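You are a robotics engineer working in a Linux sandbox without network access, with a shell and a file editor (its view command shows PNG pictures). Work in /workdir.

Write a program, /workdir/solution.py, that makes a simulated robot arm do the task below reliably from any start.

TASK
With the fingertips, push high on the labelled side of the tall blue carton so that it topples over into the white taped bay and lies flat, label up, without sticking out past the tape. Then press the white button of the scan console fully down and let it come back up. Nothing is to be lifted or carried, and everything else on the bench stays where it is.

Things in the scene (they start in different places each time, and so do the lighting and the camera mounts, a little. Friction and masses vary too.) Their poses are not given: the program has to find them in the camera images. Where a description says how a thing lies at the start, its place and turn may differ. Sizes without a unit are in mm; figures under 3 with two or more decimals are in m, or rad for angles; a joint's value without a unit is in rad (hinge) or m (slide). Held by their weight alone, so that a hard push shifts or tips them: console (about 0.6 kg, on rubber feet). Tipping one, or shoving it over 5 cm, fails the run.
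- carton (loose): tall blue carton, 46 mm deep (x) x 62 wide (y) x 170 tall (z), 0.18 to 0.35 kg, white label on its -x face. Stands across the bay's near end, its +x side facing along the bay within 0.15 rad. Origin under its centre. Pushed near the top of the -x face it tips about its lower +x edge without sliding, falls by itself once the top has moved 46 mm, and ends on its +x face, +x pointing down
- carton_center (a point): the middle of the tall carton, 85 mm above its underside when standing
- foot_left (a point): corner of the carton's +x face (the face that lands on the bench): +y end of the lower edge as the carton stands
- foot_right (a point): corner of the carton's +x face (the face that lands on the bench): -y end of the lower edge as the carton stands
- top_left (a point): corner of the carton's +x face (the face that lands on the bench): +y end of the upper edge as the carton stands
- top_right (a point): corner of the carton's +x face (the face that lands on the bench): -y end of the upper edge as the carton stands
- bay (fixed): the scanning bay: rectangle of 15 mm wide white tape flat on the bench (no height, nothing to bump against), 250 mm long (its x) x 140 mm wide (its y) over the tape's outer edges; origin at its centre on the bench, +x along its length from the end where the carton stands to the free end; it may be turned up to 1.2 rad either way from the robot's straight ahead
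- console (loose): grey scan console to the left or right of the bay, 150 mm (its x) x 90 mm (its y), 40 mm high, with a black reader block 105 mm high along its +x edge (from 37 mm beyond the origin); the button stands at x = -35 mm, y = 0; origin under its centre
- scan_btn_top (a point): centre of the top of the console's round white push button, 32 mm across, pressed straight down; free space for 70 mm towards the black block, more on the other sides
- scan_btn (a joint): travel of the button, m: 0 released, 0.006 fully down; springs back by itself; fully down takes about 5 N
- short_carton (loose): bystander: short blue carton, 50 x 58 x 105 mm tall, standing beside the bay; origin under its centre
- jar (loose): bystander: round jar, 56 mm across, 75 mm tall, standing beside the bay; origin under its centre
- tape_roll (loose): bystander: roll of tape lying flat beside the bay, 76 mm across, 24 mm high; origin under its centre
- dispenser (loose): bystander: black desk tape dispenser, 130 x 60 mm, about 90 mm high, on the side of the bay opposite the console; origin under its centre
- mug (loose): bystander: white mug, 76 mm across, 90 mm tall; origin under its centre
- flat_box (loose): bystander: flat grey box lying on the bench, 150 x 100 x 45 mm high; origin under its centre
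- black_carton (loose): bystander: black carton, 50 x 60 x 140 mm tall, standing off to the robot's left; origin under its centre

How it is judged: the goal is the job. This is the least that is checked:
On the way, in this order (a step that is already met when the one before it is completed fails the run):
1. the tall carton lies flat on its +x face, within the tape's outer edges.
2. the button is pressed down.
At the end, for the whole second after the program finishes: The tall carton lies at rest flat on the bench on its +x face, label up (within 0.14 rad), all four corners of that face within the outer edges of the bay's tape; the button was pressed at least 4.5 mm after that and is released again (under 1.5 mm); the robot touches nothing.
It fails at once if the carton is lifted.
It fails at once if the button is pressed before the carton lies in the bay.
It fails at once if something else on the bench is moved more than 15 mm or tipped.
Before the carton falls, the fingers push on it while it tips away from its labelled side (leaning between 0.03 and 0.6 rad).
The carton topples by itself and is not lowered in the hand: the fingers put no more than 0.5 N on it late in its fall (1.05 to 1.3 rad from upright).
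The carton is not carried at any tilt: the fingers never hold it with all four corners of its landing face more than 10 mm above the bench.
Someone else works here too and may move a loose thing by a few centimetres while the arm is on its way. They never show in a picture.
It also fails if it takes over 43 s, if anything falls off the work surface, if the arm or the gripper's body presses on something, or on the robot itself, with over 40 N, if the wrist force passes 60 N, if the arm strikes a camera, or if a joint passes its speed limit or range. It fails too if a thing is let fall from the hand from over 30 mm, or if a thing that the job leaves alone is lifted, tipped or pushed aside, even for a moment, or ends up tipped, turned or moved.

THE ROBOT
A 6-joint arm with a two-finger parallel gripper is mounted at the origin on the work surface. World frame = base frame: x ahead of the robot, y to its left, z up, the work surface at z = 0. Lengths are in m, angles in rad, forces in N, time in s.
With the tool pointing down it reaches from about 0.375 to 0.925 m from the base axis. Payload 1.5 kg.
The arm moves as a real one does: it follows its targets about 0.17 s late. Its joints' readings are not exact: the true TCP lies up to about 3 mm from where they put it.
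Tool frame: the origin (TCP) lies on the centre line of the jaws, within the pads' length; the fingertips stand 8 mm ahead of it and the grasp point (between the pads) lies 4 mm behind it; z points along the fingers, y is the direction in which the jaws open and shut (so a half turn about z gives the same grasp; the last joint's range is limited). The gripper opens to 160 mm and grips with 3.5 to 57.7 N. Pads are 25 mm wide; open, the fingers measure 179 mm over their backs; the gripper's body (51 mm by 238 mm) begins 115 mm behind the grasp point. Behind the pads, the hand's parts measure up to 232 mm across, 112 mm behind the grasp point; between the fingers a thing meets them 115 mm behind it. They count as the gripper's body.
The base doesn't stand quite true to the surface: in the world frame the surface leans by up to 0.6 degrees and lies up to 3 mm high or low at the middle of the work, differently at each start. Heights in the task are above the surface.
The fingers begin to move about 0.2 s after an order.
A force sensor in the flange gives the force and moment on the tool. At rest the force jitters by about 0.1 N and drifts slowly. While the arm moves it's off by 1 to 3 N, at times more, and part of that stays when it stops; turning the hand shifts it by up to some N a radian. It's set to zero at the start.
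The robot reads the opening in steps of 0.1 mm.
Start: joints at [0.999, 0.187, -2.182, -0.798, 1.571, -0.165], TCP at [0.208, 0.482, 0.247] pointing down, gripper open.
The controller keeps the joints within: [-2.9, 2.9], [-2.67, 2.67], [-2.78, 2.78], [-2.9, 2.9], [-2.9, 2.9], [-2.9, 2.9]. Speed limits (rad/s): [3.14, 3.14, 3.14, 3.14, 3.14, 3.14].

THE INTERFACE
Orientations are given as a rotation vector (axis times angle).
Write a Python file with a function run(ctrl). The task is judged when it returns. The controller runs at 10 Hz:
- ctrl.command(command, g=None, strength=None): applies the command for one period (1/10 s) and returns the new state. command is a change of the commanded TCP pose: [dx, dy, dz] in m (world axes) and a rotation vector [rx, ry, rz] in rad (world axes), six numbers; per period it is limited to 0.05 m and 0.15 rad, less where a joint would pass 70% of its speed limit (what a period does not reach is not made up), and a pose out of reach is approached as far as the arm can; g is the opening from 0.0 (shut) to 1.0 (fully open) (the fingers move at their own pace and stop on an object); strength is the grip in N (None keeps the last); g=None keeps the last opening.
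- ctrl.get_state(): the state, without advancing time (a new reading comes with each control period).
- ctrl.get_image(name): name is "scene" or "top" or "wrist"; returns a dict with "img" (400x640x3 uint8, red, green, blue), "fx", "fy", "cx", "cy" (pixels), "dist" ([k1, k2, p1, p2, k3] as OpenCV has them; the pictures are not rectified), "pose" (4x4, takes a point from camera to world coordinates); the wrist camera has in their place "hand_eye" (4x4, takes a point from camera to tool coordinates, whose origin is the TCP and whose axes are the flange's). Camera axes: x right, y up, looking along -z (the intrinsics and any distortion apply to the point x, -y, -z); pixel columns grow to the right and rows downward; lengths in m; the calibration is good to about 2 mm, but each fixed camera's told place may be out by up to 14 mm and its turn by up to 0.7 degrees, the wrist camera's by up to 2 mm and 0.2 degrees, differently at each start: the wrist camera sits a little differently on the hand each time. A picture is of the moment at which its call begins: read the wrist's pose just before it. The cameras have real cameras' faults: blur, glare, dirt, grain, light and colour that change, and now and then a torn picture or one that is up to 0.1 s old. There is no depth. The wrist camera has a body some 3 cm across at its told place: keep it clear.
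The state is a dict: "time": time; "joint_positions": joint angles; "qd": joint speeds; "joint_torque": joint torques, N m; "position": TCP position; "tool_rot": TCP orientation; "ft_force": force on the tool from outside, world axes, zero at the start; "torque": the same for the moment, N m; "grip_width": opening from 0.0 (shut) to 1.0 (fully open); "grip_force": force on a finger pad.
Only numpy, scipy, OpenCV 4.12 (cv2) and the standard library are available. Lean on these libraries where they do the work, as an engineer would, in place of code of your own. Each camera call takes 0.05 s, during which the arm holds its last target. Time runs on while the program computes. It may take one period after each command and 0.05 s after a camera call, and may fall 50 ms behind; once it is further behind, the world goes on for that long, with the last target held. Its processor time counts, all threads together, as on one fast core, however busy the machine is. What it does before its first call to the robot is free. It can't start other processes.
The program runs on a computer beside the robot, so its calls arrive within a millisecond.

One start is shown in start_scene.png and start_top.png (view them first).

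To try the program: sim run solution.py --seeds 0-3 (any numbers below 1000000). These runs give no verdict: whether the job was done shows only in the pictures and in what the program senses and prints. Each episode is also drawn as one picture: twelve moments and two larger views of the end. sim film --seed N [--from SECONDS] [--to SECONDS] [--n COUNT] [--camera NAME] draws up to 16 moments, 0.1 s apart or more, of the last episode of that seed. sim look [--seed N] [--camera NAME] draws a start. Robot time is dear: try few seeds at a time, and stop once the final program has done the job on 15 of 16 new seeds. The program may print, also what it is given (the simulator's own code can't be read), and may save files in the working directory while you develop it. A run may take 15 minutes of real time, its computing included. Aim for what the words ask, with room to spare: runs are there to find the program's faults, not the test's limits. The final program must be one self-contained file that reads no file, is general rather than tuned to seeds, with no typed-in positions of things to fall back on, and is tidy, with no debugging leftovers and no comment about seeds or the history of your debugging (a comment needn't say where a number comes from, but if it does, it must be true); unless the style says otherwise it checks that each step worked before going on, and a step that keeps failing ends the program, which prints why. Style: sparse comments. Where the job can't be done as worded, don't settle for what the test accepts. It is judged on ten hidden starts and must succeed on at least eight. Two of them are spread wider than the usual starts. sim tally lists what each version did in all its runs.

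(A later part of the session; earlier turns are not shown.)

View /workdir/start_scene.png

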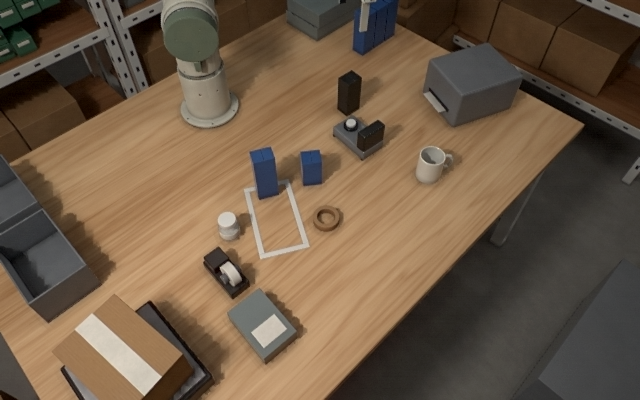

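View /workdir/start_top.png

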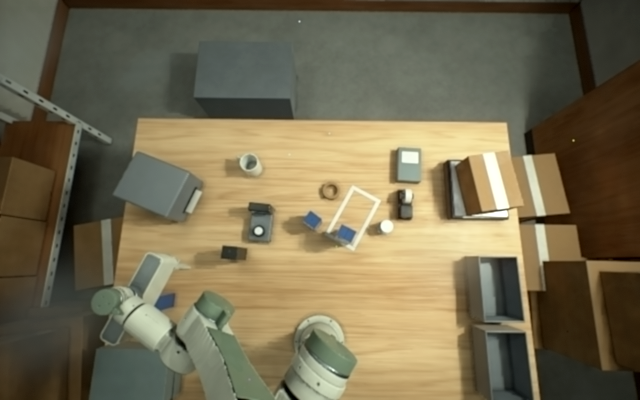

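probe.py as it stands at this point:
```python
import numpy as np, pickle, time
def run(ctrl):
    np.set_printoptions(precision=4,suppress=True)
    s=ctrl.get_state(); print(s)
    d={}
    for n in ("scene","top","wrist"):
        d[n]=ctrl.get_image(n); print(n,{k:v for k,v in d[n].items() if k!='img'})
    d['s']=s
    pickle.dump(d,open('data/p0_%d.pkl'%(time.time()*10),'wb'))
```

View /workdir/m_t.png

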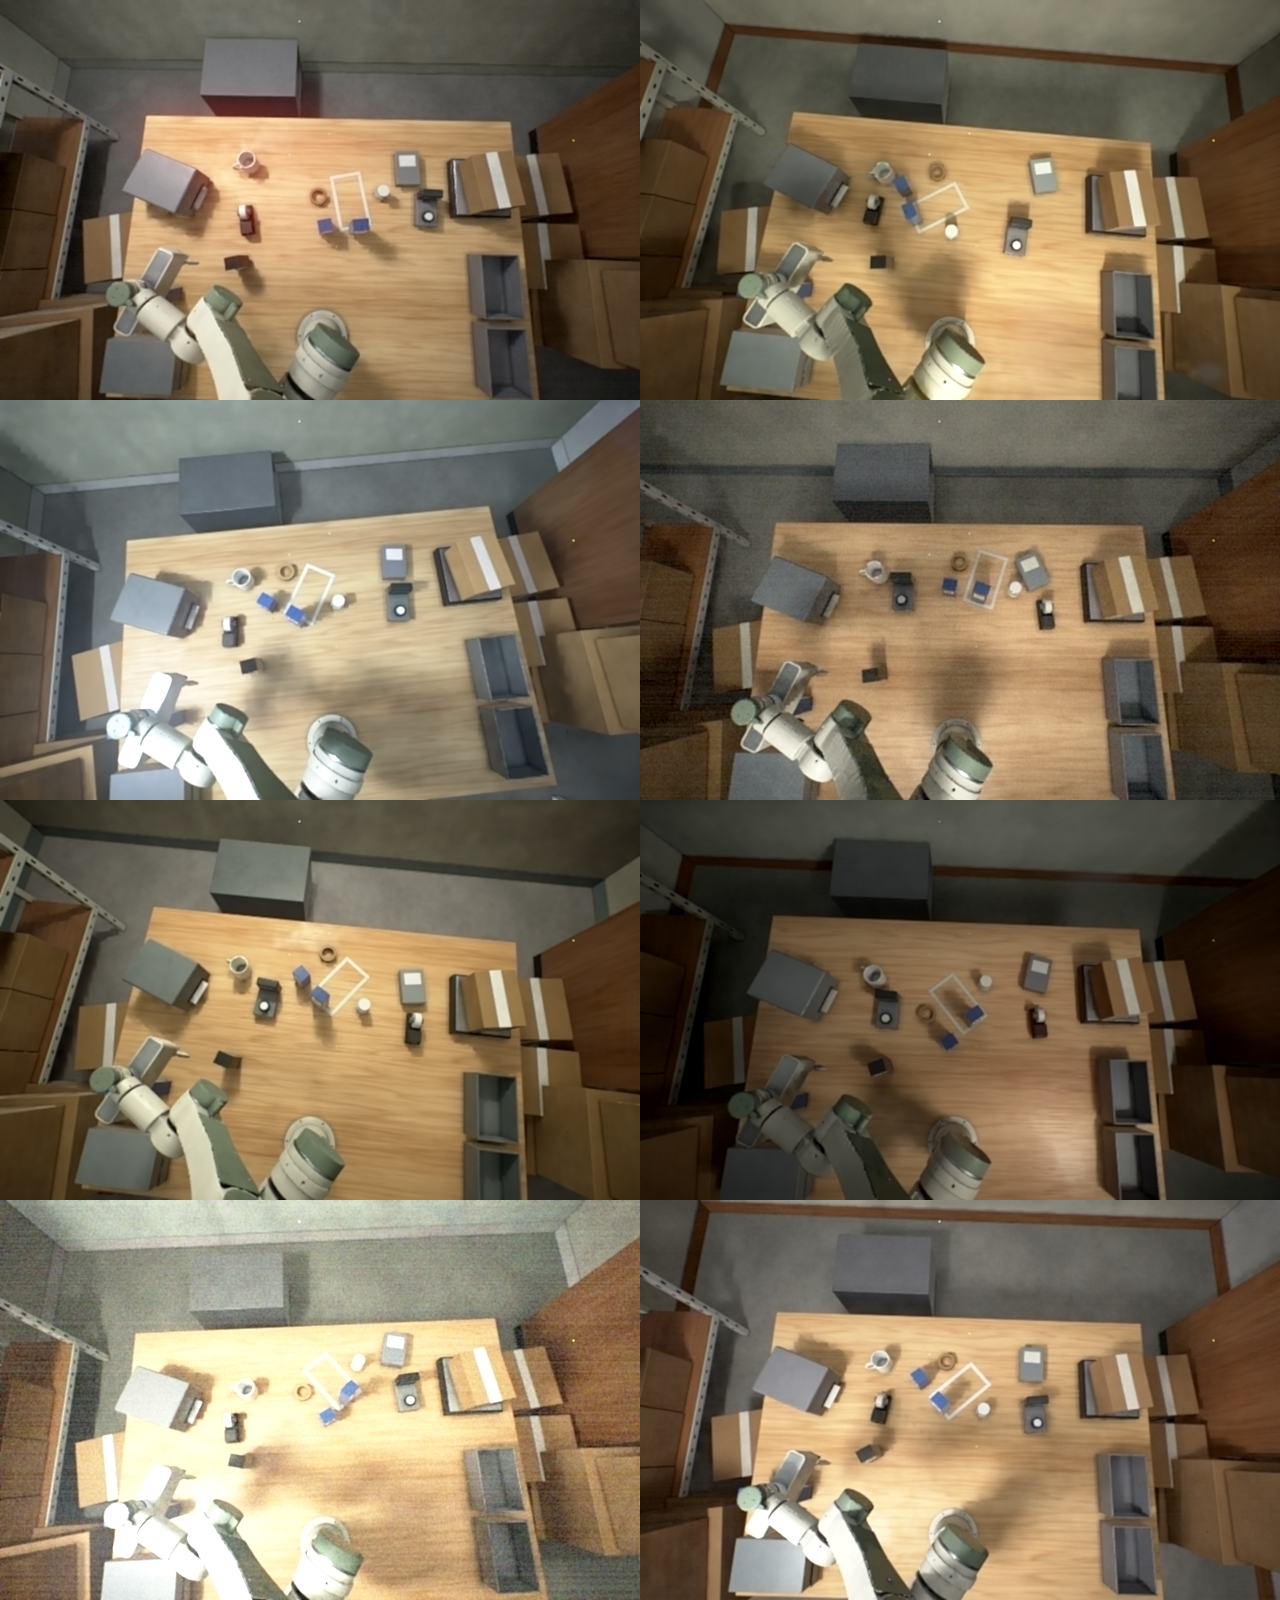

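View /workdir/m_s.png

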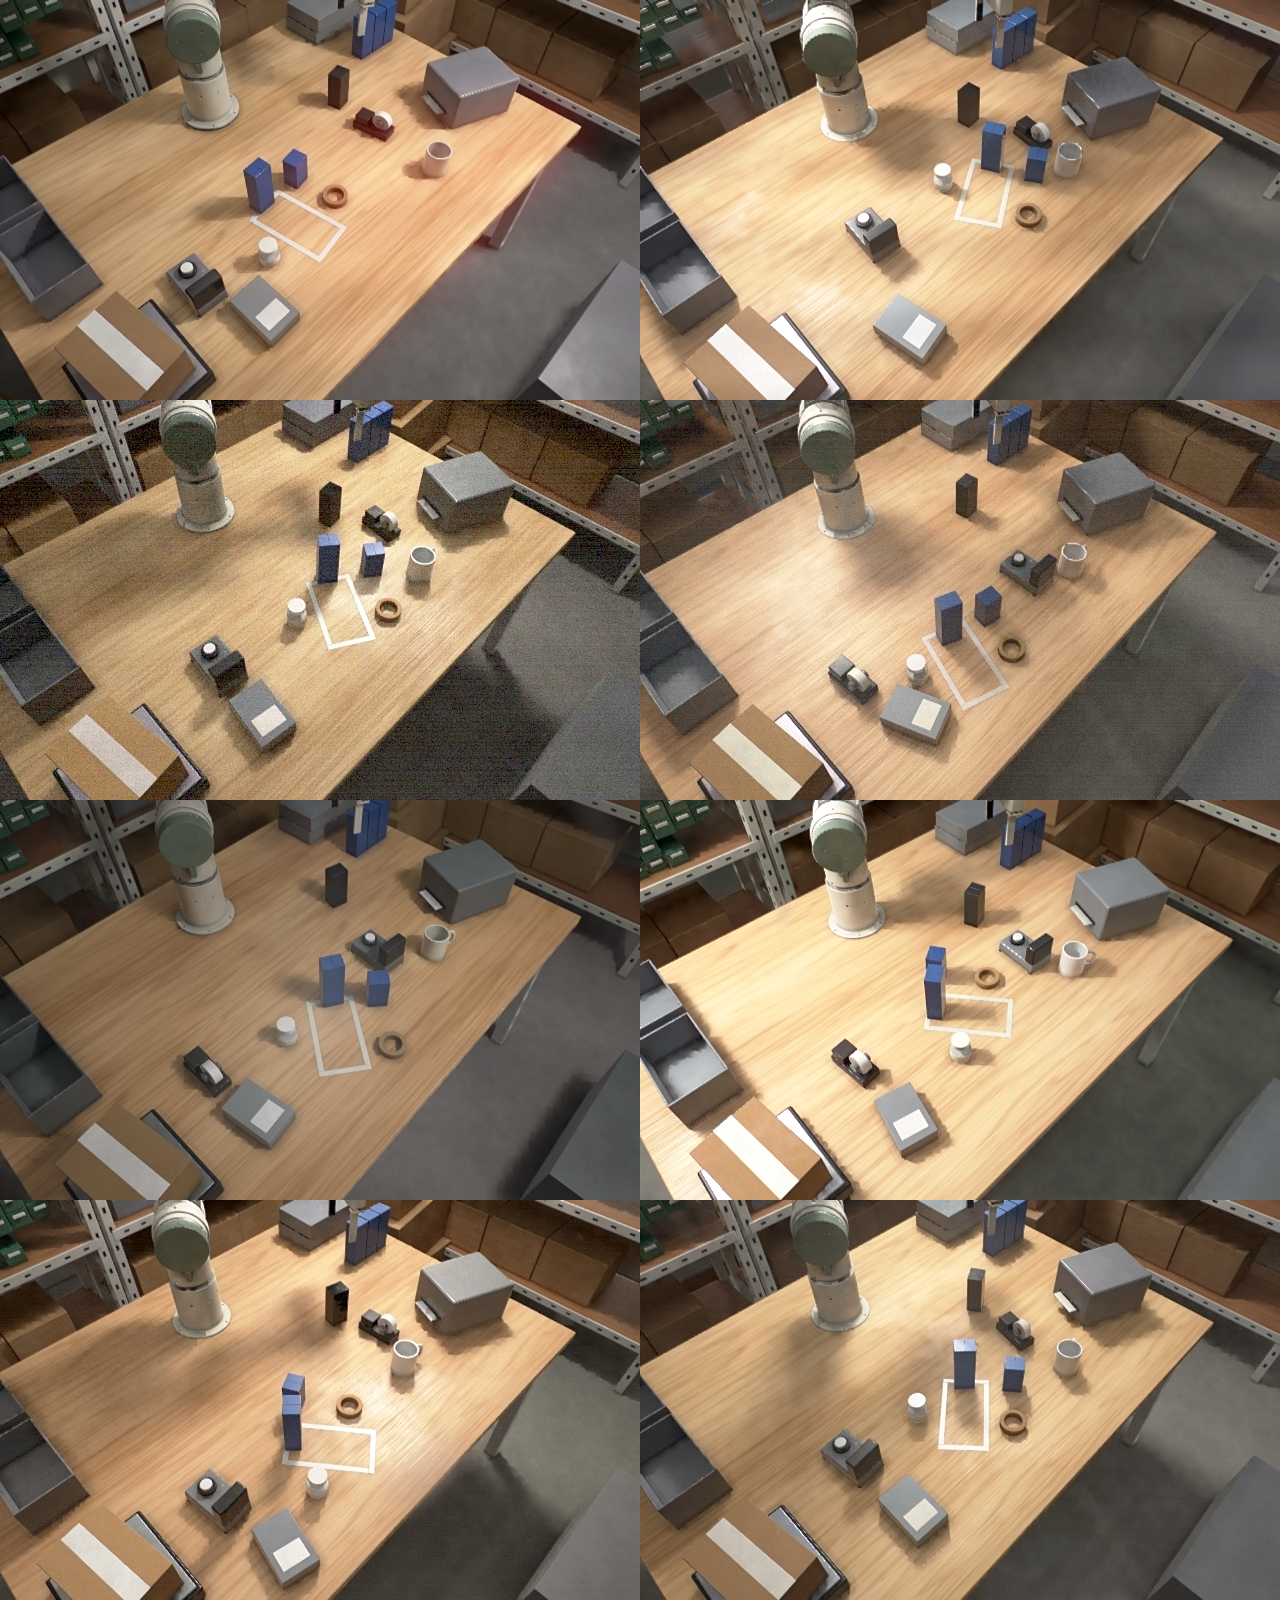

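```bash
cd /workdir; rm data/*; cat > probe.py <<'E'
import numpy as np, pickle, time
from scipy.spatial.transform import Rotation as R
def run(ctrl):
    np.set_printoptions(precision=4,suppress=True)
    s=ctrl.get_state()
    d={n:[] for n in ("scene","top","wrist")}
    for k in range(3):
        for n in ("scene","top"): d[n].append(ctrl.get_image(n))
    p=s['position'].copy(); r=R.from_rotvec(s['tool_rot'])
    def go(q,yaw,n):
        nonlocal p,r
        rt=R.from_euler('z',yaw)*R.from_euler('x',np.pi)
        v=np.r_[q-p,(rt*r.inv()).as_rotvec()]
        u=np.linspace(0,1,n+1); u=u*u*(3-2*u)
        for w in np.diff(u): s=ctrl.command(v*w,g=0.15)
        p=q;r=rt
    go(p+[0.04,0,0.07],1.16,5)
    go(np.array([.43,0,.32]),0,20)
    for k in range(5):
        s=ctrl.command(np.zeros(6)); print(s['time'],s['position'],s['tool_rot'],s['ft_force'])
    for k in range(2):
        s=ctrl.get_state(); im=ctrl.get_image('wrist'); im['s']=s; d['wrist'].append(im)
    d['after']=[ctrl.get_image(n) for n in ("scene","top")]
    print(s['joint_positions'],[d[n][0]['dist'] for n in ("scene","top","wrist")])
    pickle.dump(d,open('data/p1_%d.pkl'%(time.time()*1000),'wb'))
E
sim run probe.py --seeds 1-9 | head -60; ls data
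python3 -c "
import cv2,numpy as np,pickle,glob
im=[pickle.load(open(f,'rb'))['wrist'][0]['img'][...,::-1] for f in sorted(glob.glob('data/p1*'))]
cv2.imwrite('m.png',np.vstack([np.hstack(im[i:i+3]) for i in range(0,9,3)]))
"
```

View /workdir/m.png

```text
seed 1: ran (4.8 s)
  peaks (forces smoothed over 0.04 s; joint_speed as a share of its limit): {'wrist_N': 1.57, 'joint_speed': 0.3}
  printed:
    2.9 [0.428  0.0052 0.3212] [3.1401 0.014  0.0083] [-4.3193 -0.436  -0.0778]
    3.0 [0.4295 0.0027 0.3212] [3.1404 0.0049 0.0085] [-4.5378 -0.2283  0.0418]
    3.1 [0.4301 0.0022 0.3212] [3.1405 0.0029 0.0086] [-4.4068  0.2669  0.1627]
    3.2 [0.4304 0.002  0.3212] [3.1404 0.0023 0.009 ] [-3.9209  0.3824 -0.0236]
    3.3 [0.4306 0.0018 0.3212] [3.1404 0.0017 0.009 ] [-4.4159 -0.0353  0.0577]
    [-0.1978 -0.1814 -2.2723 -0.5259  1.5708 -0.1987] [array([-0.,  0.,  0.,  0.,  0.]), array([0., 0., 0., 0., 0.]), array([0., 0., 0., 0., 0.])]
seed 2: ran (4.8 s)
  peaks (forces smoothed over 0.04 s; joint_speed as a share of its limit): {'wrist_N': 1.58, 'joint_speed': 0.3}
  printed:
    2.9 [0.428  0.0052 0.3211] [3.1402 0.0142 0.0083] [-1.6435 -0.9144 -0.3776]
    3.0 [0.4295 0.0028 0.3212] [3.1405 0.0051 0.0085] [-1.0819 -1.1389  0.1654]
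    3.1 [0.43   0.0022 0.3212] [3.1406 0.003  0.0086] [-1.4338 -0.8071 -0.2446]
    3.2 [0.4304 0.0021 0.3212] [3.1406 0.0024 0.009 ] [-1.3978 -0.8693  0.1519]
    3.3 [0.4306 0.0019 0.3212] [3.1406 0.0019 0.0091] [-1.1653 -0.9579  0.1033]
    [-0.1978 -0.1816 -2.2724 -0.5258  1.571  -0.1988] [array([-0.,  0.,  0.,  0.,  0.]), array([0., 0., 0., 0., 0.]), array([0., 0., 0., 0., 0.])]
seed 3: ran (4.8 s)
  peaks (forces smoothed over 0.04 s; joint_speed as a share of its limit): {'wrist_N': 1.7, 'joint_speed': 0.3}
  printed:
    2.9 [0.43   0.0087 0.3244] [3.1392 0.0144 0.0201] [ 0.1541 -1.9319 -0.9133]
    3.0 [0.4315 0.0063 0.3246] [3.1393 0.0052 0.0207] [-0.065  -1.4868 -0.6084]
    3.1 [0.4321 0.0057 0.3246] [3.1394 0.0032 0.0209] [-0.1015 -1.3885 -0.528 ]
    3.2 [0.4325 0.0056 0.3247] [3.1394 0.0025 0.0213] [ 0.2309 -1.1108 -0.4433]
    3.3 [0.4327 0.0054 0.3247] [3.1393 0.002  0.0215] [ 0.1464 -1.3711 -0.5102]
    [-0.1889 -0.1842 -2.268  -0.5269  1.5712 -0.19  ] [array([-0.,  0.,  0.,  0.,  0.]), array([0., 0., 0., 0., 0.]), array([0., 0., 0., 0., 0.])]
seed 4: ran (4.8 s)
  peaks (forces smoothed over 0.04 s; joint_speed as a share of its limit): {'wrist_N': 1.69, 'joint_speed': 0.3}
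  printed:
    2.9 [0.4301 0.0087 0.3245] [3.1389 0.0141 0.0202] [0.3832 2.8178 0.5098]
    3.0 [0.4317 0.0062 0.3246] [3.1391 0.0049 0.0208] [ 0.0234  3.1793 -0.4104]
    3.1 [0.4322 0.0057 0.3246] [3.1392 0.0029 0.021 ] [-0.1987  3.1521 -0.1244]
    3.2 [0.4326 0.0055 0.3247] [3.1391 0.0023 0.0215] [-0.0203  3.2456 -0.1621]
    3.3 [0.4328 0.0053 0.3248] [3.1391 0.0017 0.0216] [0.1069 3.3358 0.2796]
    [-0.1888 -0.1839 -2.2678 -0.527   1.571  -0.1897] [array([-0.,  0.,  0.,  0.,  0.]), array([0., 0., 0., 0., 0.]), array([0., 0., 0., 0., 0.])]
seed 5: ran (4.8 s)
  peaks (forces smoothed over 0.04 s; joint_speed as a share of its limit): {'wrist_N': 1.69, 'joint_speed': 0.3}
  printed:
    2.9 [0.43   0.0087 0.3244] [3.139  0.0142 0.02  ] [ 2.995  -1.4708 -0.0809]
    3.0 [0.4316 0.0062 0.3246] [3.1392 0.005  0.0206] [ 2.7839 -1.3323 -0.1505]
    3.1 [0.4322 0.0057 0.3246] [3.1393 0.003  0.0208] [ 2.177  -0.3284 -0.1196]
    3.2 [0.4326 0.0055 0.3247] [3.1393 0.0024 0.0212] [ 2.2048 -0.9007  0.0612]
    3.3 [0.4328 0.0053 0.3247] [3.1393 0.0018 0.0214] [ 1.9672 -0.6972  0.2529]
    [-0.1889 -0.184  -2.2678 -0.5269  1.5711 -0.1899] [array([-0.,  0.,  0.,  0.,  0.]), array([0., 0., 0., 0., 0.]), array([0., 0., 0., 0., 0.])]
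seed 6: ran (4.8 s)
  peaks (forces smoothed over 0.04 s; joint_speed as a share of its limit): {'wrist_N': 1.62, 'joint_speed': 0.3}
  printed:
    2.9 [0.4283 0.0056 0.3239] [3.1393 0.0141 0.0164] [ 1.5248 -3.6651 -0.1525]
    3.0 [0.4298 0.0032 0.3239] [3.1395 0.0049 0.0168] [ 1.895  -3.0638  0.0448]
    3.1 [0.4304 0.0027 0.3239] [3.1396 0.0029 0.0169] [ 1.873  -2.4737  0.0851]
    3.2 [0.4307 0.0025 0.324 ] [3.1396 0.0023 0.0174] [ 1.9894 -2.5185  0.2575]
    3.3 [0.4309 0.0023 0.3241] [3.1395 0.0017 0.0175] [ 1.9225 -2.8226  0.1208]
    [-0.1967 -0.1872 -2.2707 -0.524   1.571  -0.1976] [array([-0.,  0.,  0.,  0.,  0.]), array([0., 0., 0., 0., 0.]), array([0., 0., 0., 0., 0.])]
seed 7: ran (4.8 s)
  peaks (forces smoothed over 0.04 s; joint_speed as a share of its limit): {'wrist_N': 1.58, 'joint_speed': 0.3}
  printed:
    2.9 [0.428  0.0053 0.3211] [3.1403 0.0143 0.0083] [-0.5691 -2.7526 -0.4323]
    3.0 [0.4295 0.0028 0.3212] [3.1405 0.0051 0.0085] [-0.1894 -2.6201  0.0422]
    3.1 [0.43   0.0023 0.3212] [3.1406 0.0031 0.0086] [-0.5242 -2.0601 -0.4214]
p1_1799188511665.pkl
p1_1799188511797.pkl
p1_1799188511884.pkl
p1_1799188512091.pkl
p1_1799188516442.pkl
p1_1799188516483.pkl
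p1_1799188516551.pkl
p1_1799188516757.pkl
Traceback (most recent call last):
  File "<string>", line 4, in <module>
    cv2.imwrite('m.png',np.vstack([np.hstack(im[i:i+3]) for i in range(0,9,3)]))
                        ~~~~~~~~~^^^^^^^^^^^^^^^^^^^^^^^^^^^^^^^^^^^^^^^^^^^^^^
ValueError: all the input array dimensions except for the concatenation axis must match exactly, but along dimension 1, the array at index 0 has size 1920 and the array at index 2 has size 1280
```

```text
The path /workdir/m.png does not exist. Please provide a valid path.
```

```bash
cd /workdir; ls data; python3 -c "
import cv2,numpy as np,pickle,glob
im=[pickle.load(open(f,'rb'))['wrist'][0]['img'][...,::-1] for f in sorted(glob.glob('data/p1*'))]
cv2.imwrite('m.png',np.vstack([np.hstack(im[i:i+2]) for i in range(0,8,2)]))
"
```

View /workdir/m.png

```text
p1_1799188511665.pkl
p1_1799188511797.pkl
p1_1799188511884.pkl
p1_1799188512091.pkl
p1_1799188516442.pkl
p1_1799188516483.pkl
p1_1799188516551.pkl
p1_1799188516757.pkl
p1_1799188519935.pkl
```

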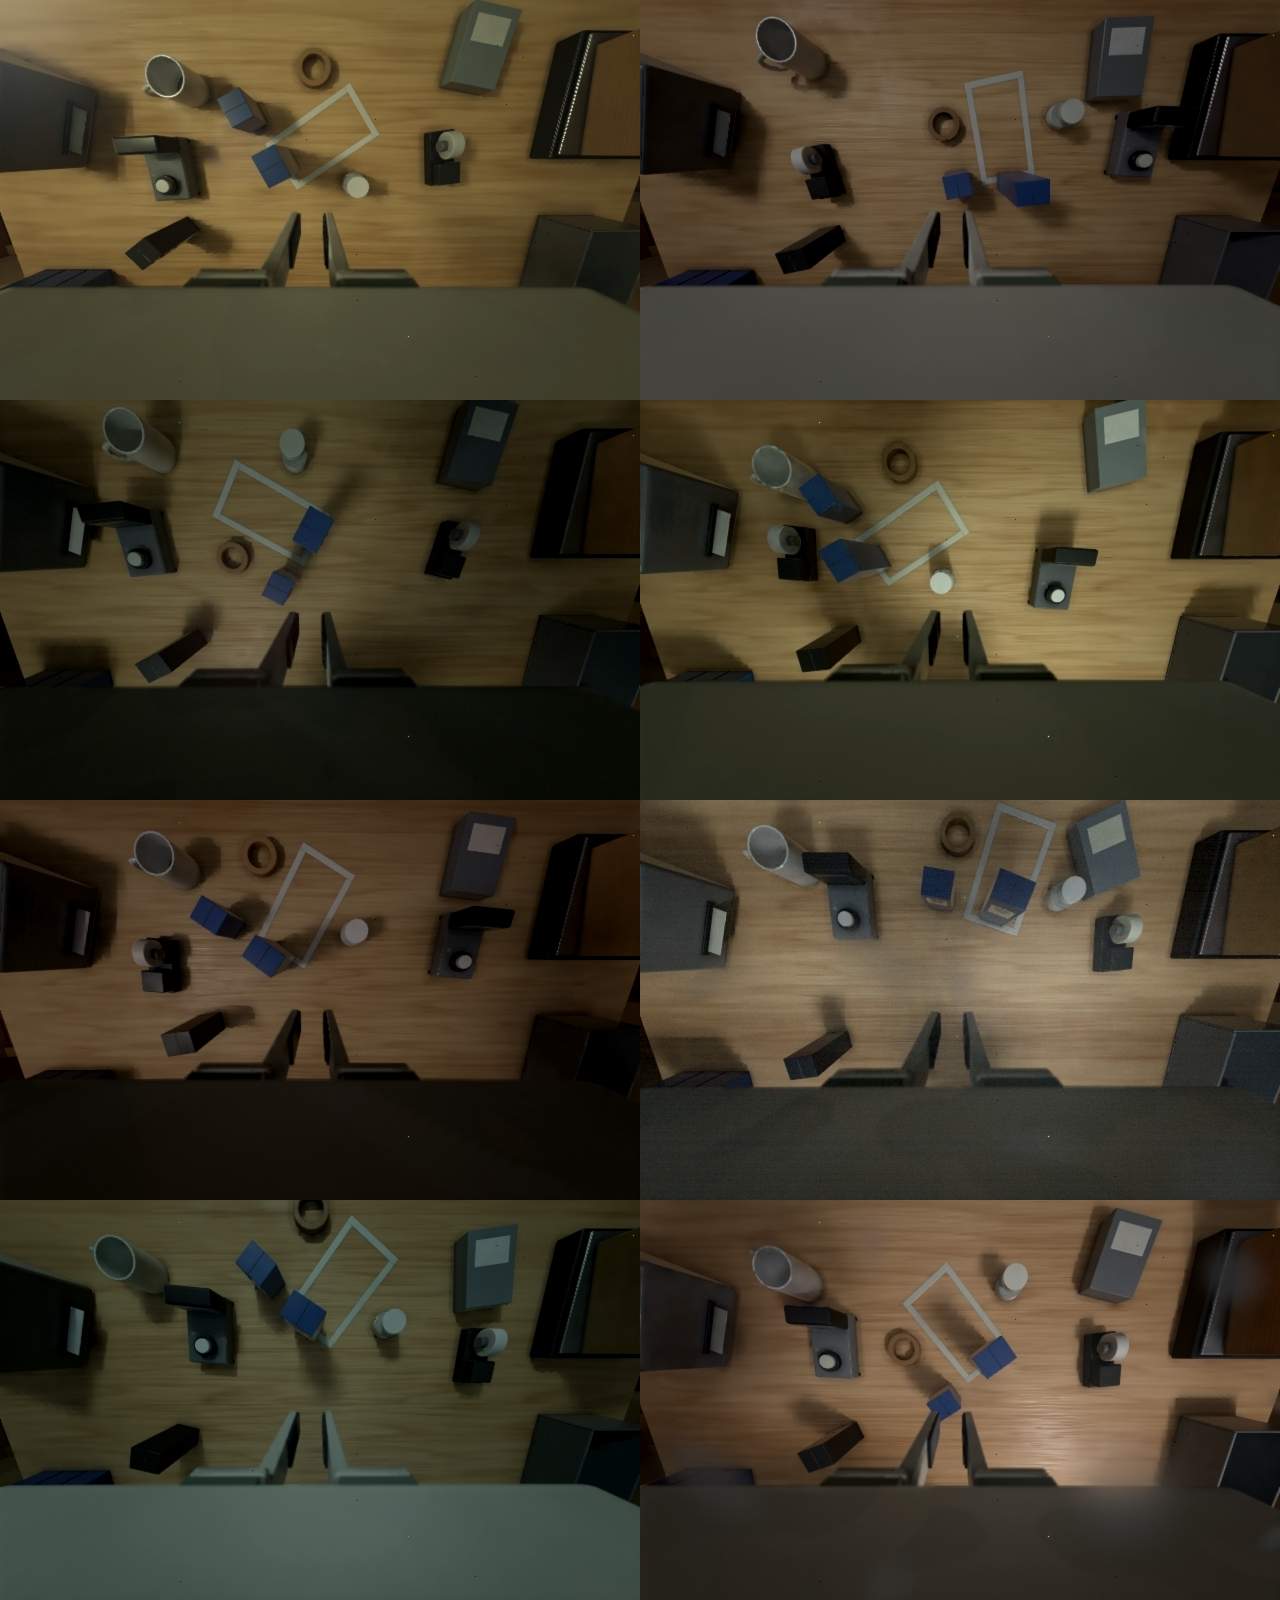

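```bash
cd /workdir; cat > t1.py <<'E'
import cv2,numpy as np,pickle,glob
D=[pickle.load(open(f,'rb')) for f in sorted(glob.glob('data/p1*'))]
d=D[1]
cv2.imwrite('m.png',np.vstack([cv2.resize(d[n][0]['img'][...,::-1],None,fx=2,fy=2,interpolation=cv2.INTER_CUBIC) for n in('scene','wrist')]))
for d in D: print([np.abs(d[n][0]['img'].astype(float)-d[n][1]['img']).mean().round(1) for n in ('scene','top','wrist')],[d[n][0]['dist'].round(5).tolist() for n in ('scene','wrist')])
o=[]
for d in D[:8]:
    im=cv2.GaussianBlur(d['wrist'][0]['img'].astype(np.float32),(0,0),.7)[:280]
    w=np.median(im[20:220,120:520].reshape(-1,3),0); print(w)
    L=np.log(im/w+0.15)
    o.append(np.clip((L[...,2]-L[...,0])*120+30,0,255))
cv2.imwrite('m2.png',np.vstack([np.hstack(o[i:i+2]) for i in range(0,8,2)]))
E
python3 t1.py
```

View /workdir/m.png

View /workdir/m2.png

```text
[np.float64(2.6), np.float64(3.4), np.float64(0.6)] [[-0.0, 0.0, 0.0, 0.0, 0.0], [0.0, 0.0, 0.0, 0.0, 0.0]]
[np.float64(2.0), np.float64(4.3), np.float64(0.6)] [[-0.0, 0.0, 0.0, 0.0, 0.0], [0.0, 0.0, 0.0, 0.0, 0.0]]
[np.float64(2.5), np.float64(0.5), np.float64(20.9)] [[-0.0, 0.0, 0.0, 0.0, 0.0], [0.0, 0.0, 0.0, 0.0, 0.0]]
[np.float64(4.7), np.float64(3.9), np.float64(8.1)] [[-0.0, 0.0, 0.0, 0.0, 0.0], [0.0, 0.0, 0.0, 0.0, 0.0]]
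[np.float64(9.0), np.float64(1.8), np.float64(6.6)] [[-0.0, 0.0, 0.0, 0.0, 0.0], [0.0, 0.0, 0.0, 0.0, 0.0]]
[np.float64(4.6), np.float64(5.3), np.float64(11.5)] [[-0.0, 0.0, 0.0, 0.0, 0.0], [0.0, 0.0, 0.0, 0.0, 0.0]]
[np.float64(0.7), np.float64(0.7), np.float64(9.2)] [[-0.0, 0.0, 0.0, 0.0, 0.0], [0.0, 0.0, 0.0, 0.0, 0.0]]
[np.float64(0.2), np.float64(4.0), np.float64(1.8)] [[-0.0, 0.0, 0.0, 0.0, 0.0], [0.0, 0.0, 0.0, 0.0, 0.0]]
[np.float64(1.8), np.float64(6.7), np.float64(14.1)] [[-0.0, 0.0, 0.0, 0.0, 0.0], [0.0, 0.0, 0.0, 0.0, 0.0]]
[122.76053  99.91095  58.29576]
[92.603455 73.688416 51.36156 ]
[68.50528  60.186203 37.489197]
[110.45604   95.51551   62.731636]
[78.5331   59.250664 39.073128]
[113.88733   99.780655  79.046425]
[71.33748 68.45366 45.74803]
[124.00311   96.74265   72.573944]
[ WARN:0@0.164] global loadsave.cpp:1063 imwrite_ Unsupported depth image for selected encoder is fallbacked to CV_8U.
```

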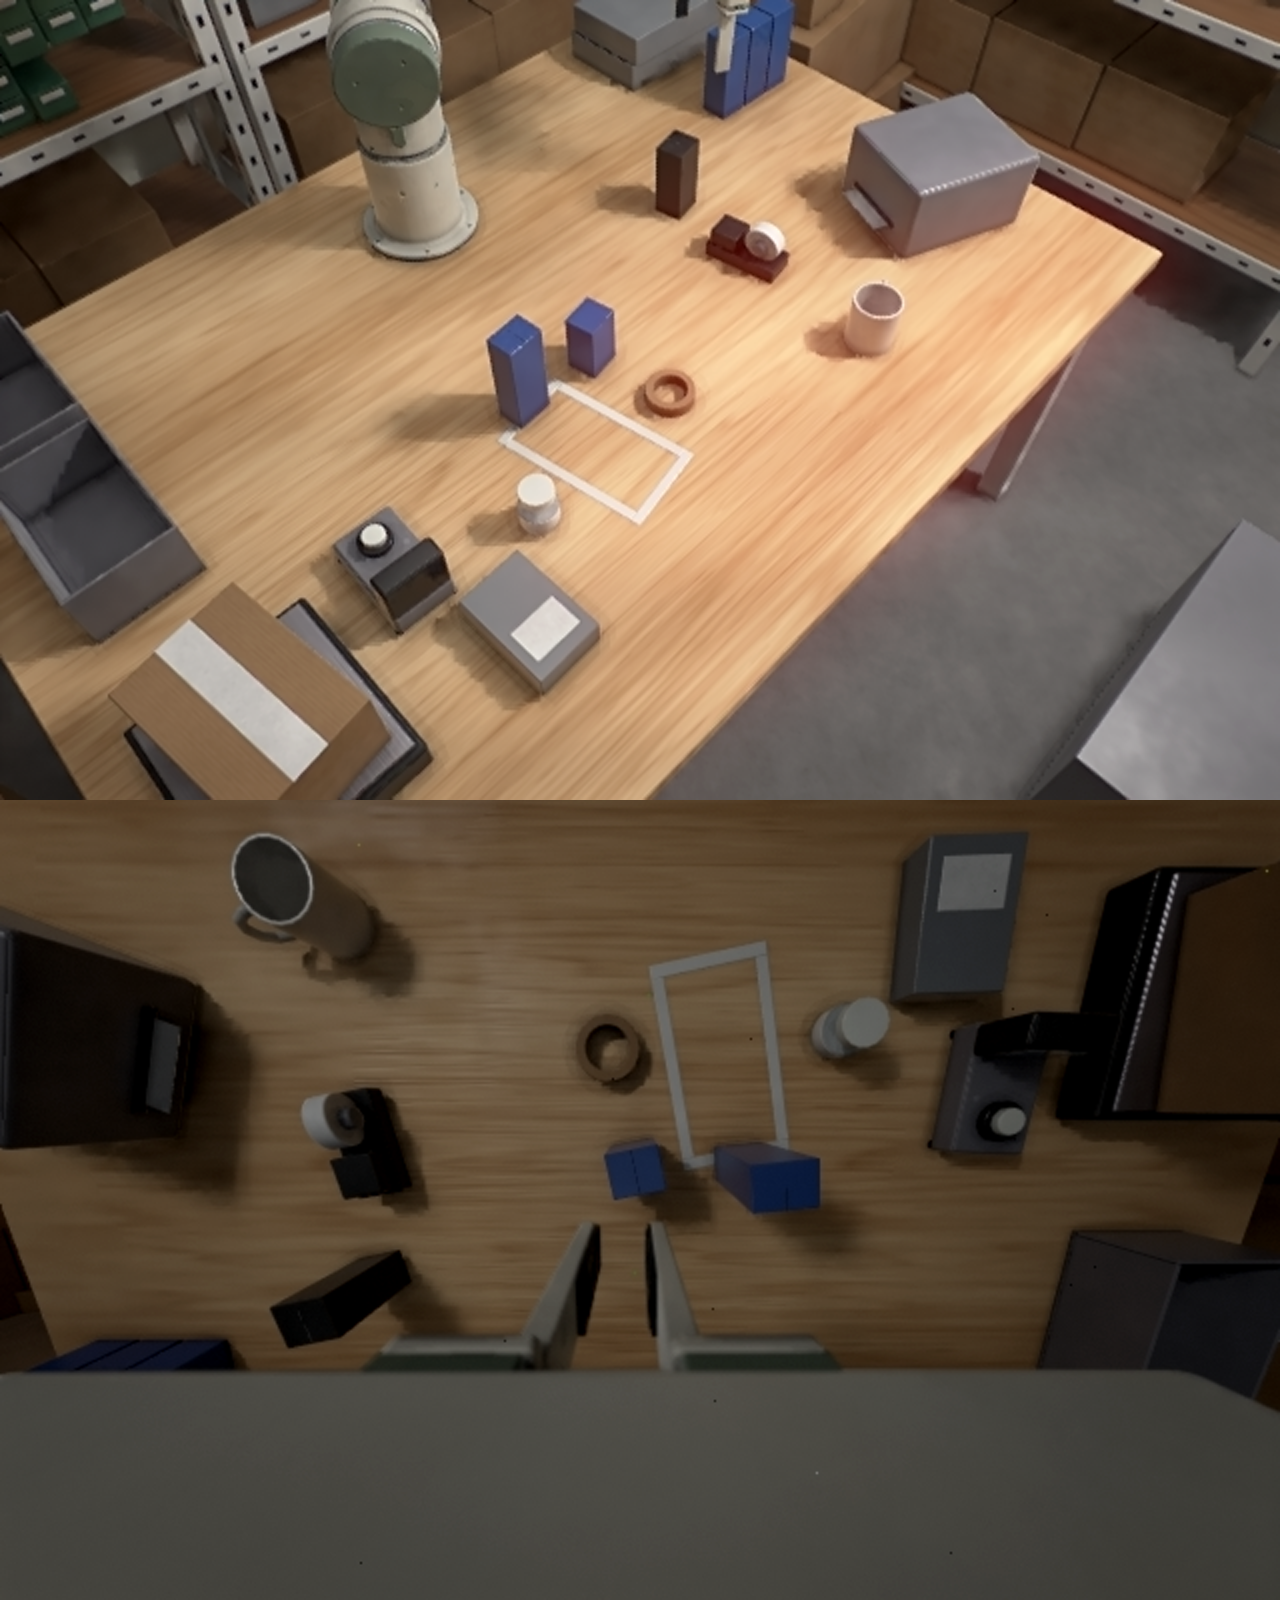

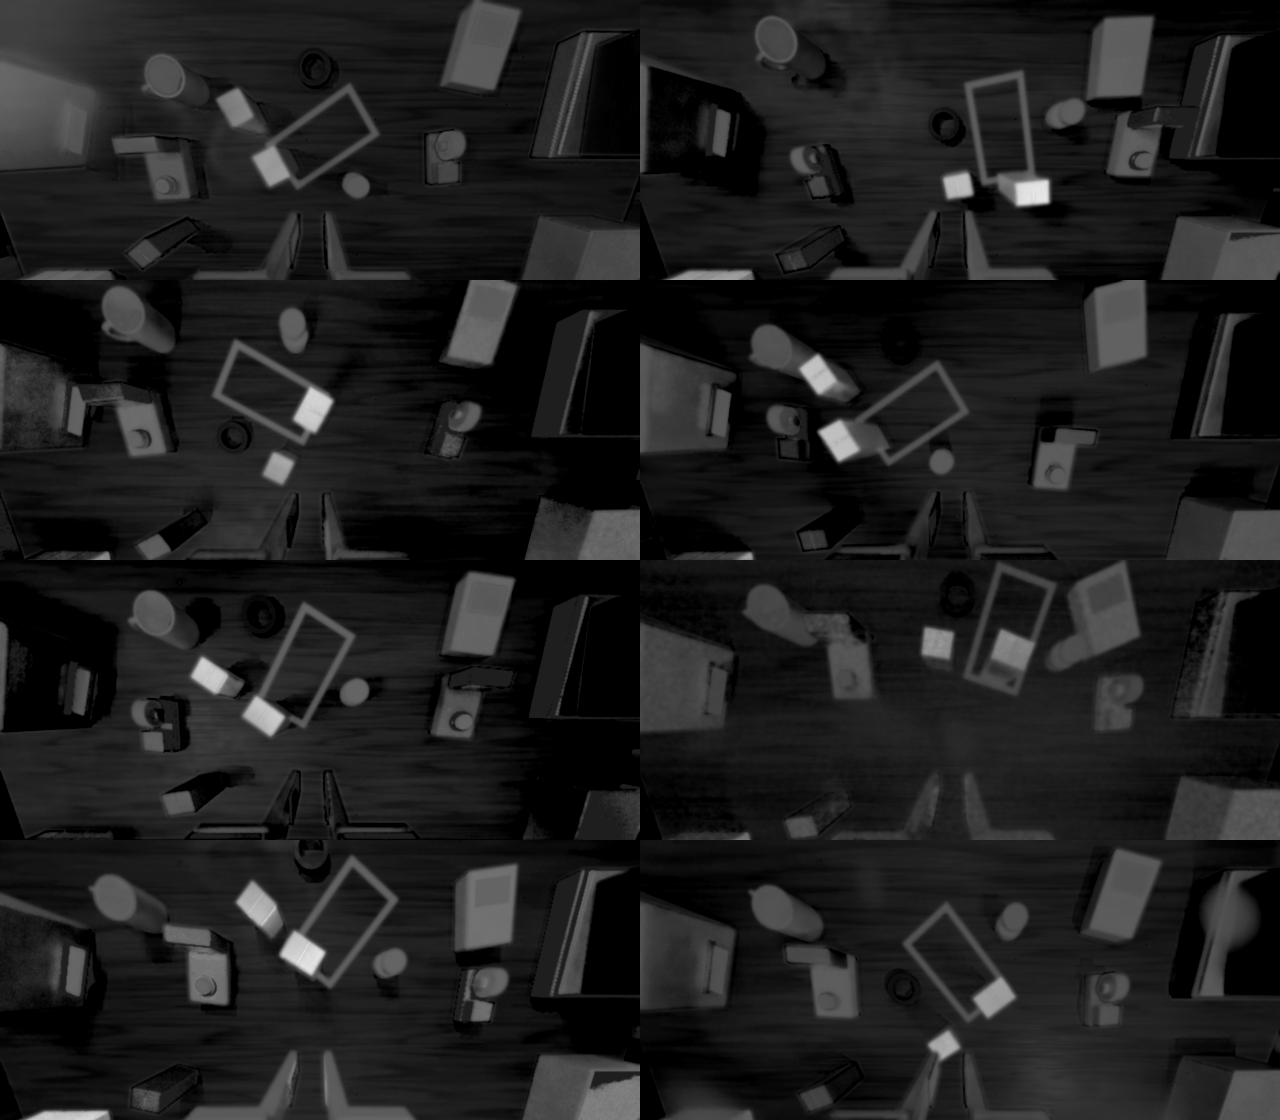

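```bash
cd /workdir; cat > vis.py <<'E'
"""Topple the tall carton into the taped bay, then press the scan button."""
from collections import namedtuple

import cv2
import numpy as np
from scipy.spatial.transform import Rotation

DEPTH, WIDTH, HEIGHT = 0.046, 0.062, 0.170
BAY_LENGTH, BAY_WIDTH, TAPE = 0.250, 0.140, 0.015
BUTTON_RADIUS, BUTTON_Z = 0.016, 0.058
TIP, HALF_PAD = 0.008, 0.0125

Fit = namedtuple("Fit", "xy yaw score")


class Failure(Exception):
    pass


def heading(yaw):
    return np.array([np.cos(yaw), np.sin(yaw)])


def rot2(yaw):
    return np.column_stack([heading(yaw), heading(yaw + np.pi / 2)])


# ---------------------------------------------------------------- vision

class View:
    """The median of three pictures, as log brightness and log blue/red relative to the bench."""

    def __init__(self, ctrl, name):
        state = ctrl.get_state()
        frames = []
        for _ in range(3):
            shot = ctrl.get_image(name)
            bench = np.median(shot["img"][100:220:4, 160:480:4].reshape(-1, 3), axis=0)
            frames.append(shot["img"] / np.maximum(bench, 1).astype(np.float32))
        a, b, c = frames
        img = np.maximum(np.minimum(a, b), np.minimum(np.maximum(a, b), c))
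        img = np.log(cv2.GaussianBlur(img, (0, 0), 0.6) + 0.15)
        self.bright = img[..., 1].copy()
        self.blue = img[..., 2] - img[..., 0]
        self.shot = shot
        if name == "wrist":
            tool = np.eye(4)
            tool[:3, :3] = Rotation.from_rotvec(state["tool_rot"]).as_matrix()
            tool[:3, 3] = state["position"]
            self.pose = tool @ shot["hand_eye"]
        else:
            self.pose = np.asarray(shot["pose"])

    def project(self, x, y, z):
        dx, dy, dz = x - self.pose[0, 3], y - self.pose[1, 3], z - self.pose[2, 3]
        right, up, back = (np.float32(a * dx + (b * dy + c * dz)) for a, b, c in self.pose[:3, :3].T)
        depth = np.maximum(-back, 1e-3)
        u, v = right / depth, -up / depth
        k1, k2, p1, p2, k3 = map(float, self.shot["dist"])
        r2 = u * u + v * v
        radial = 1 + r2 * (k1 + r2 * (k2 + r2 * k3))
        col = (u * radial + 2 * p1 * u * v + p2 * (r2 + 2 * u * u)) * self.shot["fx"] + self.shot["cx"]
        row = (v * radial + 2 * p2 * u * v + p1 * (r2 + 2 * v * v)) * self.shot["fy"] + self.shot["cy"]
        return np.float32(col), np.float32(row)

    def plan(self, channel, centre, half, step, z):
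        """A channel resampled on the level plane z; rows run along x and columns along y."""
        x, y = grid(half, step)
        col, row = self.project(x + centre[0], y + centre[1], z)
        return cv2.remap(channel, col, row, cv2.INTER_LINEAR, borderMode=cv2.BORDER_REPLICATE)


def grid(half, step):
    nx, ny = np.round(np.broadcast_to(half, 2) / step).astype(int)
    return np.arange(-nx, nx + 1)[:, None] * step, np.arange(-ny, ny + 1)[None, :] * step


def peak(scores, centre, step):
    index = np.unravel_index(scores.argmax(), scores.shape)
    return centre + (index - (np.array(scores.shape) - 1) / 2) * step, float(scores[index])


def outline(size, count=20):
    """Points along the four sides of a rectangle, and their outward normals."""
    along = np.linspace(-0.85, 0.85, count)[:, None]
    sides = np.array([[1.0, 0], [0, 1], [-1, 0], [0, -1]])
    points = np.vstack([side + along * side[::-1] for side in sides]) * size / 2
    return points, np.repeat(sides, count, axis=0)


def search_rectangle(plan, centre, step, size, band, yaws):
    """The pose at which a band just inside the rectangle most exceeds a band just outside."""
    x, y = grid(np.hypot(*size) / 2 + band, step)
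    gap = np.maximum(abs(x) - size[0] / 2, abs(y) - size[1] / 2)
    inner, outer = (gap <= 0) & (gap > -band), (gap > 0) & (gap < band)
    kernel = np.float32(inner / inner.sum() - outer / outer.sum())
    middle = (len(kernel) // 2,) * 2
    fits = []
    for yaw in yaws:
        turn = cv2.getRotationMatrix2D(middle, np.degrees(yaw), 1)
        scores = cv2.matchTemplate(plan, cv2.warpAffine(kernel, turn, kernel.shape), cv2.TM_CCORR)
        xy, score = peak(scores, centre, step)
        fits.append(Fit(xy, yaw, score))
    return max(fits, key=lambda fit: fit.score)


def refine_rectangle(view, fit, size, z, contrast):
    """Snap a rectangle to the edges of a bluer patch; the score is the share of outline found."""
    points, normals = outline(size)
    offsets = np.arange(-0.011, 0.0111, 0.0005)
    lever = points[:, 0] * normals[:, 1] - points[:, 1] * normals[:, 0]
    xy, yaw, swell = fit.xy, fit.yaw, 0.0
    for tolerance in (0.005, 0.003, 0.0015, 0.001):
        outward = normals @ rot2(yaw).T
        rays = (xy + points @ rot2(yaw).T)[:, None] + offsets[:, None] * outward[:, None]
        col, row = view.project(rays[..., 0], rays[..., 1], z)
        profile = cv2.remap(view.blue, col, row, cv2.INTER_CUBIC, borderMode=cv2.BORDER_REPLICATE)
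        drop = profile[:, :-10] - profile[:, 10:]
        seen = drop.max(axis=1) > contrast
        error = offsets[5 + drop.argmax(axis=1)] - swell
        weight = seen / (1 + (error / tolerance) ** 2)
        jacobian = np.column_stack([outward, lever, np.ones(len(lever))])
        change = np.linalg.lstsq(jacobian * weight[:, None], error * weight, rcond=None)[0]
        xy, yaw, swell = xy + change[:2], yaw + change[2], swell + change[3]
    found = np.mean(seen & (abs(error) < 0.0025))
    return Fit(xy, yaw, found if abs(swell) < 0.004 else 0.0)


def find_bay(view, centre, half):
    size, step = (BAY_LENGTH, BAY_WIDTH), 0.005
    plan = view.plan(view.blue, centre, np.add(half, 0.16), step, 0)
    lines = np.minimum(cv2.morphologyEx(plan, cv2.MORPH_TOPHAT, np.ones((7, 7))), 0.25)
    fit = search_rectangle(lines, centre, step, size, TAPE, np.arange(-1.45, 1.46, 0.05))
    return refine_rectangle(view, fit, size, 0, 0.05)


def find_carton_face(view, size, z, centre, yaw):
    step = 0.002
    plan = view.plan(view.blue, centre, np.hypot(*size) / 2 + 0.07, step, z)
    fit = search_rectangle(np.maximum(plan, 0) ** 2, centre, step, size, 0.006,
                           yaw + np.arange(-0.6, 0.61, 0.06))
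    return refine_rectangle(view, fit, size, z, 0.12)


def button_scores(view, centre, half, step):
    """How much a disc of the button's size outshines the brighter parts of the ring round it."""
    plan = view.plan(view.bright, centre, half, step, BUTTON_Z)
    x, y = grid(BUTTON_RADIUS + 0.008, step)
    radius = np.hypot(x, y)
    sector = np.floor(np.arctan2(y, x) * 4 / np.pi) % 8

    def sector_means(inner, outer):
        masks = [(radius > inner) & (radius <= outer) & (sector == k) for k in range(8)]
        return np.array([cv2.filter2D(plan, -1, np.float32(m / m.sum())) for m in masks])

    contrast = sector_means(0.005, BUTTON_RADIUS) - sector_means(BUTTON_RADIUS, BUTTON_RADIUS + 0.007)
    return (contrast.min(axis=0) + contrast.mean(axis=0)) / 2
E
cat > t2.py <<'E'
from vis import *
import pickle,glob,time
np.set_printoptions(precision=4,suppress=True)
class Fake:
    def __init__(s,d): s.d=d; s.k=0
    def get_state(s): return s.d['wrist'][0]['s']
    def get_image(s,n): s.k+=1; return s.d[n][s.k%len(s.d[n])]
def ray(v,px):
    s=v.shot; return v.pose[:3,3], v.pose[:3,:3]@np.array([(px[0]-s['cx'])/s['fx'],-(px[1]-s['cy'])/s['fy'],-1])
def tri(*rs):
    A=0;b=0
    for o,d in rs:
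        d=d/np.linalg.norm(d);P=np.eye(3)-np.outer(d,d);A=A+P;b=b+P@o
    return np.linalg.solve(A,b)
if __name__=='__main__':
  for i,f in enumerate(sorted(glob.glob('data/p1*'))):
    c=Fake(pickle.load(open(f,'rb')))
    t=time.process_time()
    V=[View(c,n) for n in('wrist','scene','top')]
    t1=time.process_time()
    if i==1: print('parcel',tri(ray(V[1],(116,292)),ray(V[2],(469,215))),tri(ray(V[1],(186,352)),ray(V[2],(460,162))),'printer',tri(ray(V[1],(457,97)),ray(V[2],(197,173))),tri(ray(V[1],(427,62)),ray(V[2],(176,212))),'bin',tri(ray(V[1],(40,203)),ray(V[2],(482,256))))
    B=[find_bay(v,np.array([.65,0]),(.25,.35)) for v in V]
    t2=time.process_time()
    print(i,*B,sep='\n   ')
    b=B[0]
    k=find_carton_face(V[0],(DEPTH,WIDTH),HEIGHT,b.xy-.115*heading(b.yaw),b.yaw)
    print('   carton',k,rot2(-b.yaw)@(k.xy-b.xy),k.yaw-b.yaw)
    t3=time.process_time()
    rs=[]
    for v in V:
        cen=np.array([.6,0]);s=button_scores(v,cen,(.3,.6),.003)
        p,sc=peak(s,cen,.003);j=np.unravel_index(s.argmax(),s.shape);cv2.circle(s,j[::-1],12,0,-1)
        print('   btn',p,round(sc,2),peak(s,cen,.003))
        rs.append((v.pose[:3,3],np.r_[p,BUTTON_Z]-v.pose[:3,3]))
    print('   tri',tri(*rs),np.diff([t,t1,t2,t3,time.process_time()]))
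E
python3 t2.py | sed 's/np.float64//g'
```

```text
0
   Fit(xy=array([ 0.5376, -0.0141]), yaw=(-0.980571945270944), score=(0.8125))
   Fit(xy=array([0.5328, 0.0007]), yaw=(-0.979961162818559), score=(0.825))
   Fit(xy=array([ 0.5542, -0.0135]), yaw=(-0.997816854488654), score=(0.5875))
   carton Fit(xy=array([0.4805, 0.0751]), yaw=(-1.1028449872264925), score=(0.9875)) [-0.1059  0.0023] -0.12227304195554844
   btn [0.429 0.357] 0.63 (array([0.522, 0.369]), 0.19515368342399597)
   btn [0.42  0.375] 0.36 (array([ 0.729, -0.549]), 0.2741842567920685)
   btn [0.444 0.36 ] 0.47 (array([ 0.639, -0.552]), 0.18604855239391327)
   tri [0.4364 0.35   0.0794] [0.0963 0.1466 0.003  0.111 ]
parcel [ 0.4835 -0.5908  0.1228] [ 0.706  -0.5619  0.1237] printer [0.6353 0.5113 0.1331] [0.4709 0.5691 0.1474] bin [ 0.3067 -0.5786  0.282 ]
1
   Fit(xy=array([ 0.5625, -0.1093]), yaw=(0.19824195416499268), score=(0.825))
   Fit(xy=array([ 0.5647, -0.1161]), yaw=(0.2052427721466985), score=(0.825))
   Fit(xy=array([ 0.5628, -0.1201]), yaw=(0.19796265366621102), score=(0.6875))
   carton Fit(xy=array([ 0.4364, -0.1346]), yaw=(0.11656785595884067), score=(1.0)) [-0.1286  0.0001] -0.08167409820615201
   btn [ 0.492 -0.429] 0.87 (array([0.582, 0.51 ]), 0.41224250197410583)
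   btn [ 0.498 -0.435] 0.65 (array([ 0.735, -0.564]), 0.221541166305542)
   btn [ 0.492 -0.444] 0.5 (array([ 0.576, -0.519]), 0.18972516059875488)
   tri [ 0.493  -0.4384  0.0526] [0.0209 0.0511 0.0029 0.1102]
2
   Fit(xy=array([0.5939, 0.1096]), yaw=(1.0776340741888233), score=(0.775))
   Fit(xy=array([0.5985, 0.106 ]), yaw=(1.0798531984618114), score=(0.7625))
   Fit(xy=array([0.5817, 0.1261]), yaw=(1.08009523807322), score=(0.6625))
   carton Fit(xy=array([0.5396, 0.0038]), yaw=(1.047825695293737), score=(1.0)) [-0.1189 -0.0023] -0.02980837889508625
   btn [0.489 0.408] 0.62 (array([0.516, 0.537]), 0.43265336751937866)
   btn [ 0.525 -0.321] 0.31 (array([0.495, 0.402]), 0.25969821214675903)
   btn [0.48 0.42] 0.43 (array([0.573, 0.534]), 0.2035977840423584)
   tri [0.5041 0.0128 0.3278] [0.0191 0.0501 0.0029 0.1099]
3
   Fit(xy=array([0.5512, 0.1143]), yaw=(-1.0043161550229203), score=(0.8375))
   Fit(xy=array([0.5285, 0.1202]), yaw=(-0.9985713996981936), score=(0.825))
   Fit(xy=array([0.54  , 0.1125]), yaw=(-1.0177364673108689), score=(0.8))
   carton Fit(xy=array([0.4931, 0.2036]), yaw=(-1.0924517090349997), score=(0.9875)) [-0.1065 -0.0011] -0.0881355540120794
   btn [ 0.408 -0.237] 0.83 (array([0.582, 0.51 ]), 0.417283296585083)
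   btn [ 0.714 -0.561] 0.32 (array([ 0.384, -0.231]), 0.305270254611969)
   btn [ 0.396 -0.234] 0.49 (array([0.516, 0.387]), 0.18757006525993347)
   tri [ 0.4028 -0.4665 -0.525 ] [0.0189 0.0495 0.0028 0.1091]
4
   Fit(xy=array([0.6135, 0.0332]), yaw=(-0.5162553194129426), score=(0.825))
   Fit(xy=array([0.6054, 0.0241]), yaw=(-0.5054512407294571), score=(0.8125))
   Fit(xy=array([0.6077, 0.0312]), yaw=(-0.5257645643865341), score=(0.35))
   carton Fit(xy=array([0.5006, 0.0918]), yaw=(-0.6455303950118895), score=(1.0)) [-0.1272 -0.0048] -0.1292750755989469
   btn [ 0.489 -0.336] 0.97 (array([0.585, 0.51 ]), 0.42040425539016724)
   btn [ 0.483 -0.348] 0.62 (array([0.741, 0.078]), 0.2888374626636505)
   btn [ 0.48  -0.336] 0.52 (array([0.519, 0.534]), 0.14036373794078827)
   tri [ 0.483  -0.3424  0.0497] [0.0188 0.0489 0.0028 0.1052]
5
   Fit(xy=array([ 0.6897, -0.121 ]), yaw=(-0.2994970234848185), score=(0.9625))
   Fit(xy=array([ 0.6881, -0.117 ]), yaw=(-0.28898274962113146), score=(0.825))
   Fit(xy=array([ 0.6841, -0.1248]), yaw=(-0.2981816650640606), score=(0.7625))
   carton Fit(xy=array([ 0.6025, -0.092 ]), yaw=(-0.3439417375939121), score=(1.0)) [-0.092  0.002] -0.04444471410909362
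   btn [0.579 0.24 ] 0.77 (array([0.582, 0.516]), 0.39617034792900085)
   btn [0.573 0.243] 0.45 (array([ 0.735, -0.561]), 0.3214706778526306)
   btn [0.573 0.234] 0.5 (array([ 0.54 , -0.384]), 0.22635458409786224)
   tri [0.5755 0.2352 0.0652] [0.0172 0.0491 0.0028 0.1071]
6
   Fit(xy=array([ 0.6584, -0.0568]), yaw=(-0.6591262903281199), score=(0.775))
   Fit(xy=array([ 0.6461, -0.0465]), yaw=(-0.6647080929924344), score=(0.8375))
   Fit(xy=array([ 0.6583, -0.059 ]), yaw=(-0.6501398869635204), score=(0.825))
   carton Fit(xy=array([0.5655, 0.0204]), yaw=(-0.5725005763768344), score=(1.0)) [-0.1207  0.0041] 0.08662571395128549
   btn [0.519 0.252] 1.01 (array([0.582, 0.516]), 0.536815345287323)
   btn [0.507 0.267] 0.46 (array([0.582, 0.528]), 0.26865527033805847)
   btn [0.519 0.246] 0.52 (array([0.51 , 0.537]), 0.2060767114162445)
   tri [0.5178 0.2438 0.078 ] [0.0168 0.0491 0.0028 0.1084]
7
   Fit(xy=array([ 0.5686, -0.0042]), yaw=(0.6916844391459397), score=(0.825))
   Fit(xy=array([ 0.5898, -0.0192]), yaw=(0.6908245446123821), score=(0.775))
   Fit(xy=array([ 0.5687, -0.0141]), yaw=(0.691415371463291), score=(0.9375))
   carton Fit(xy=array([ 0.4953, -0.0664]), yaw=(0.6639130000345433), score=(1.0)) [-0.0962 -0.0011] -0.027771439111396345
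   btn [0.483 0.291] 0.69 (array([0.582, 0.507]), 0.3051099181175232)
   btn [0.51 0.27] 0.37 (array([ 0.747, -0.57 ]), 0.2537224590778351)
   btn [0.486 0.285] 0.61 (array([ 0.501, -0.366]), 0.27061426639556885)
   tri [0.4877 0.2964 0.0328] [0.0178 0.0498 0.0028 0.1064]
8
   Fit(xy=array([ 0.6785, -0.0643]), yaw=(0.6657835904911693), score=(0.7625))
   Fit(xy=array([ 0.6673, -0.053 ]), yaw=(0.668609990806933), score=(0.8))
   Fit(xy=array([ 0.689 , -0.0578]), yaw=(0.6569778398585148), score=(0.475))
   carton Fit(xy=array([ 0.5932, -0.1222]), yaw=(0.7816719093661166), score=(1.0)) [-0.1028  0.0071] 0.11588831887494733
   btn [ 0.561 -0.39 ] 0.56 (array([0.582, 0.504]), 0.25462818145751953)
   btn [ 0.552 -0.378] 0.59 (array([0.579, 0.522]), 0.29803919792175293)
   btn [ 0.57  -0.384] 0.3 (array([0.6  , 0.516]), 0.18479925394058228)
   tri [ 0.5621 -0.3795  0.0729] [0.0179 0.0497 0.0029 0.1074]
```

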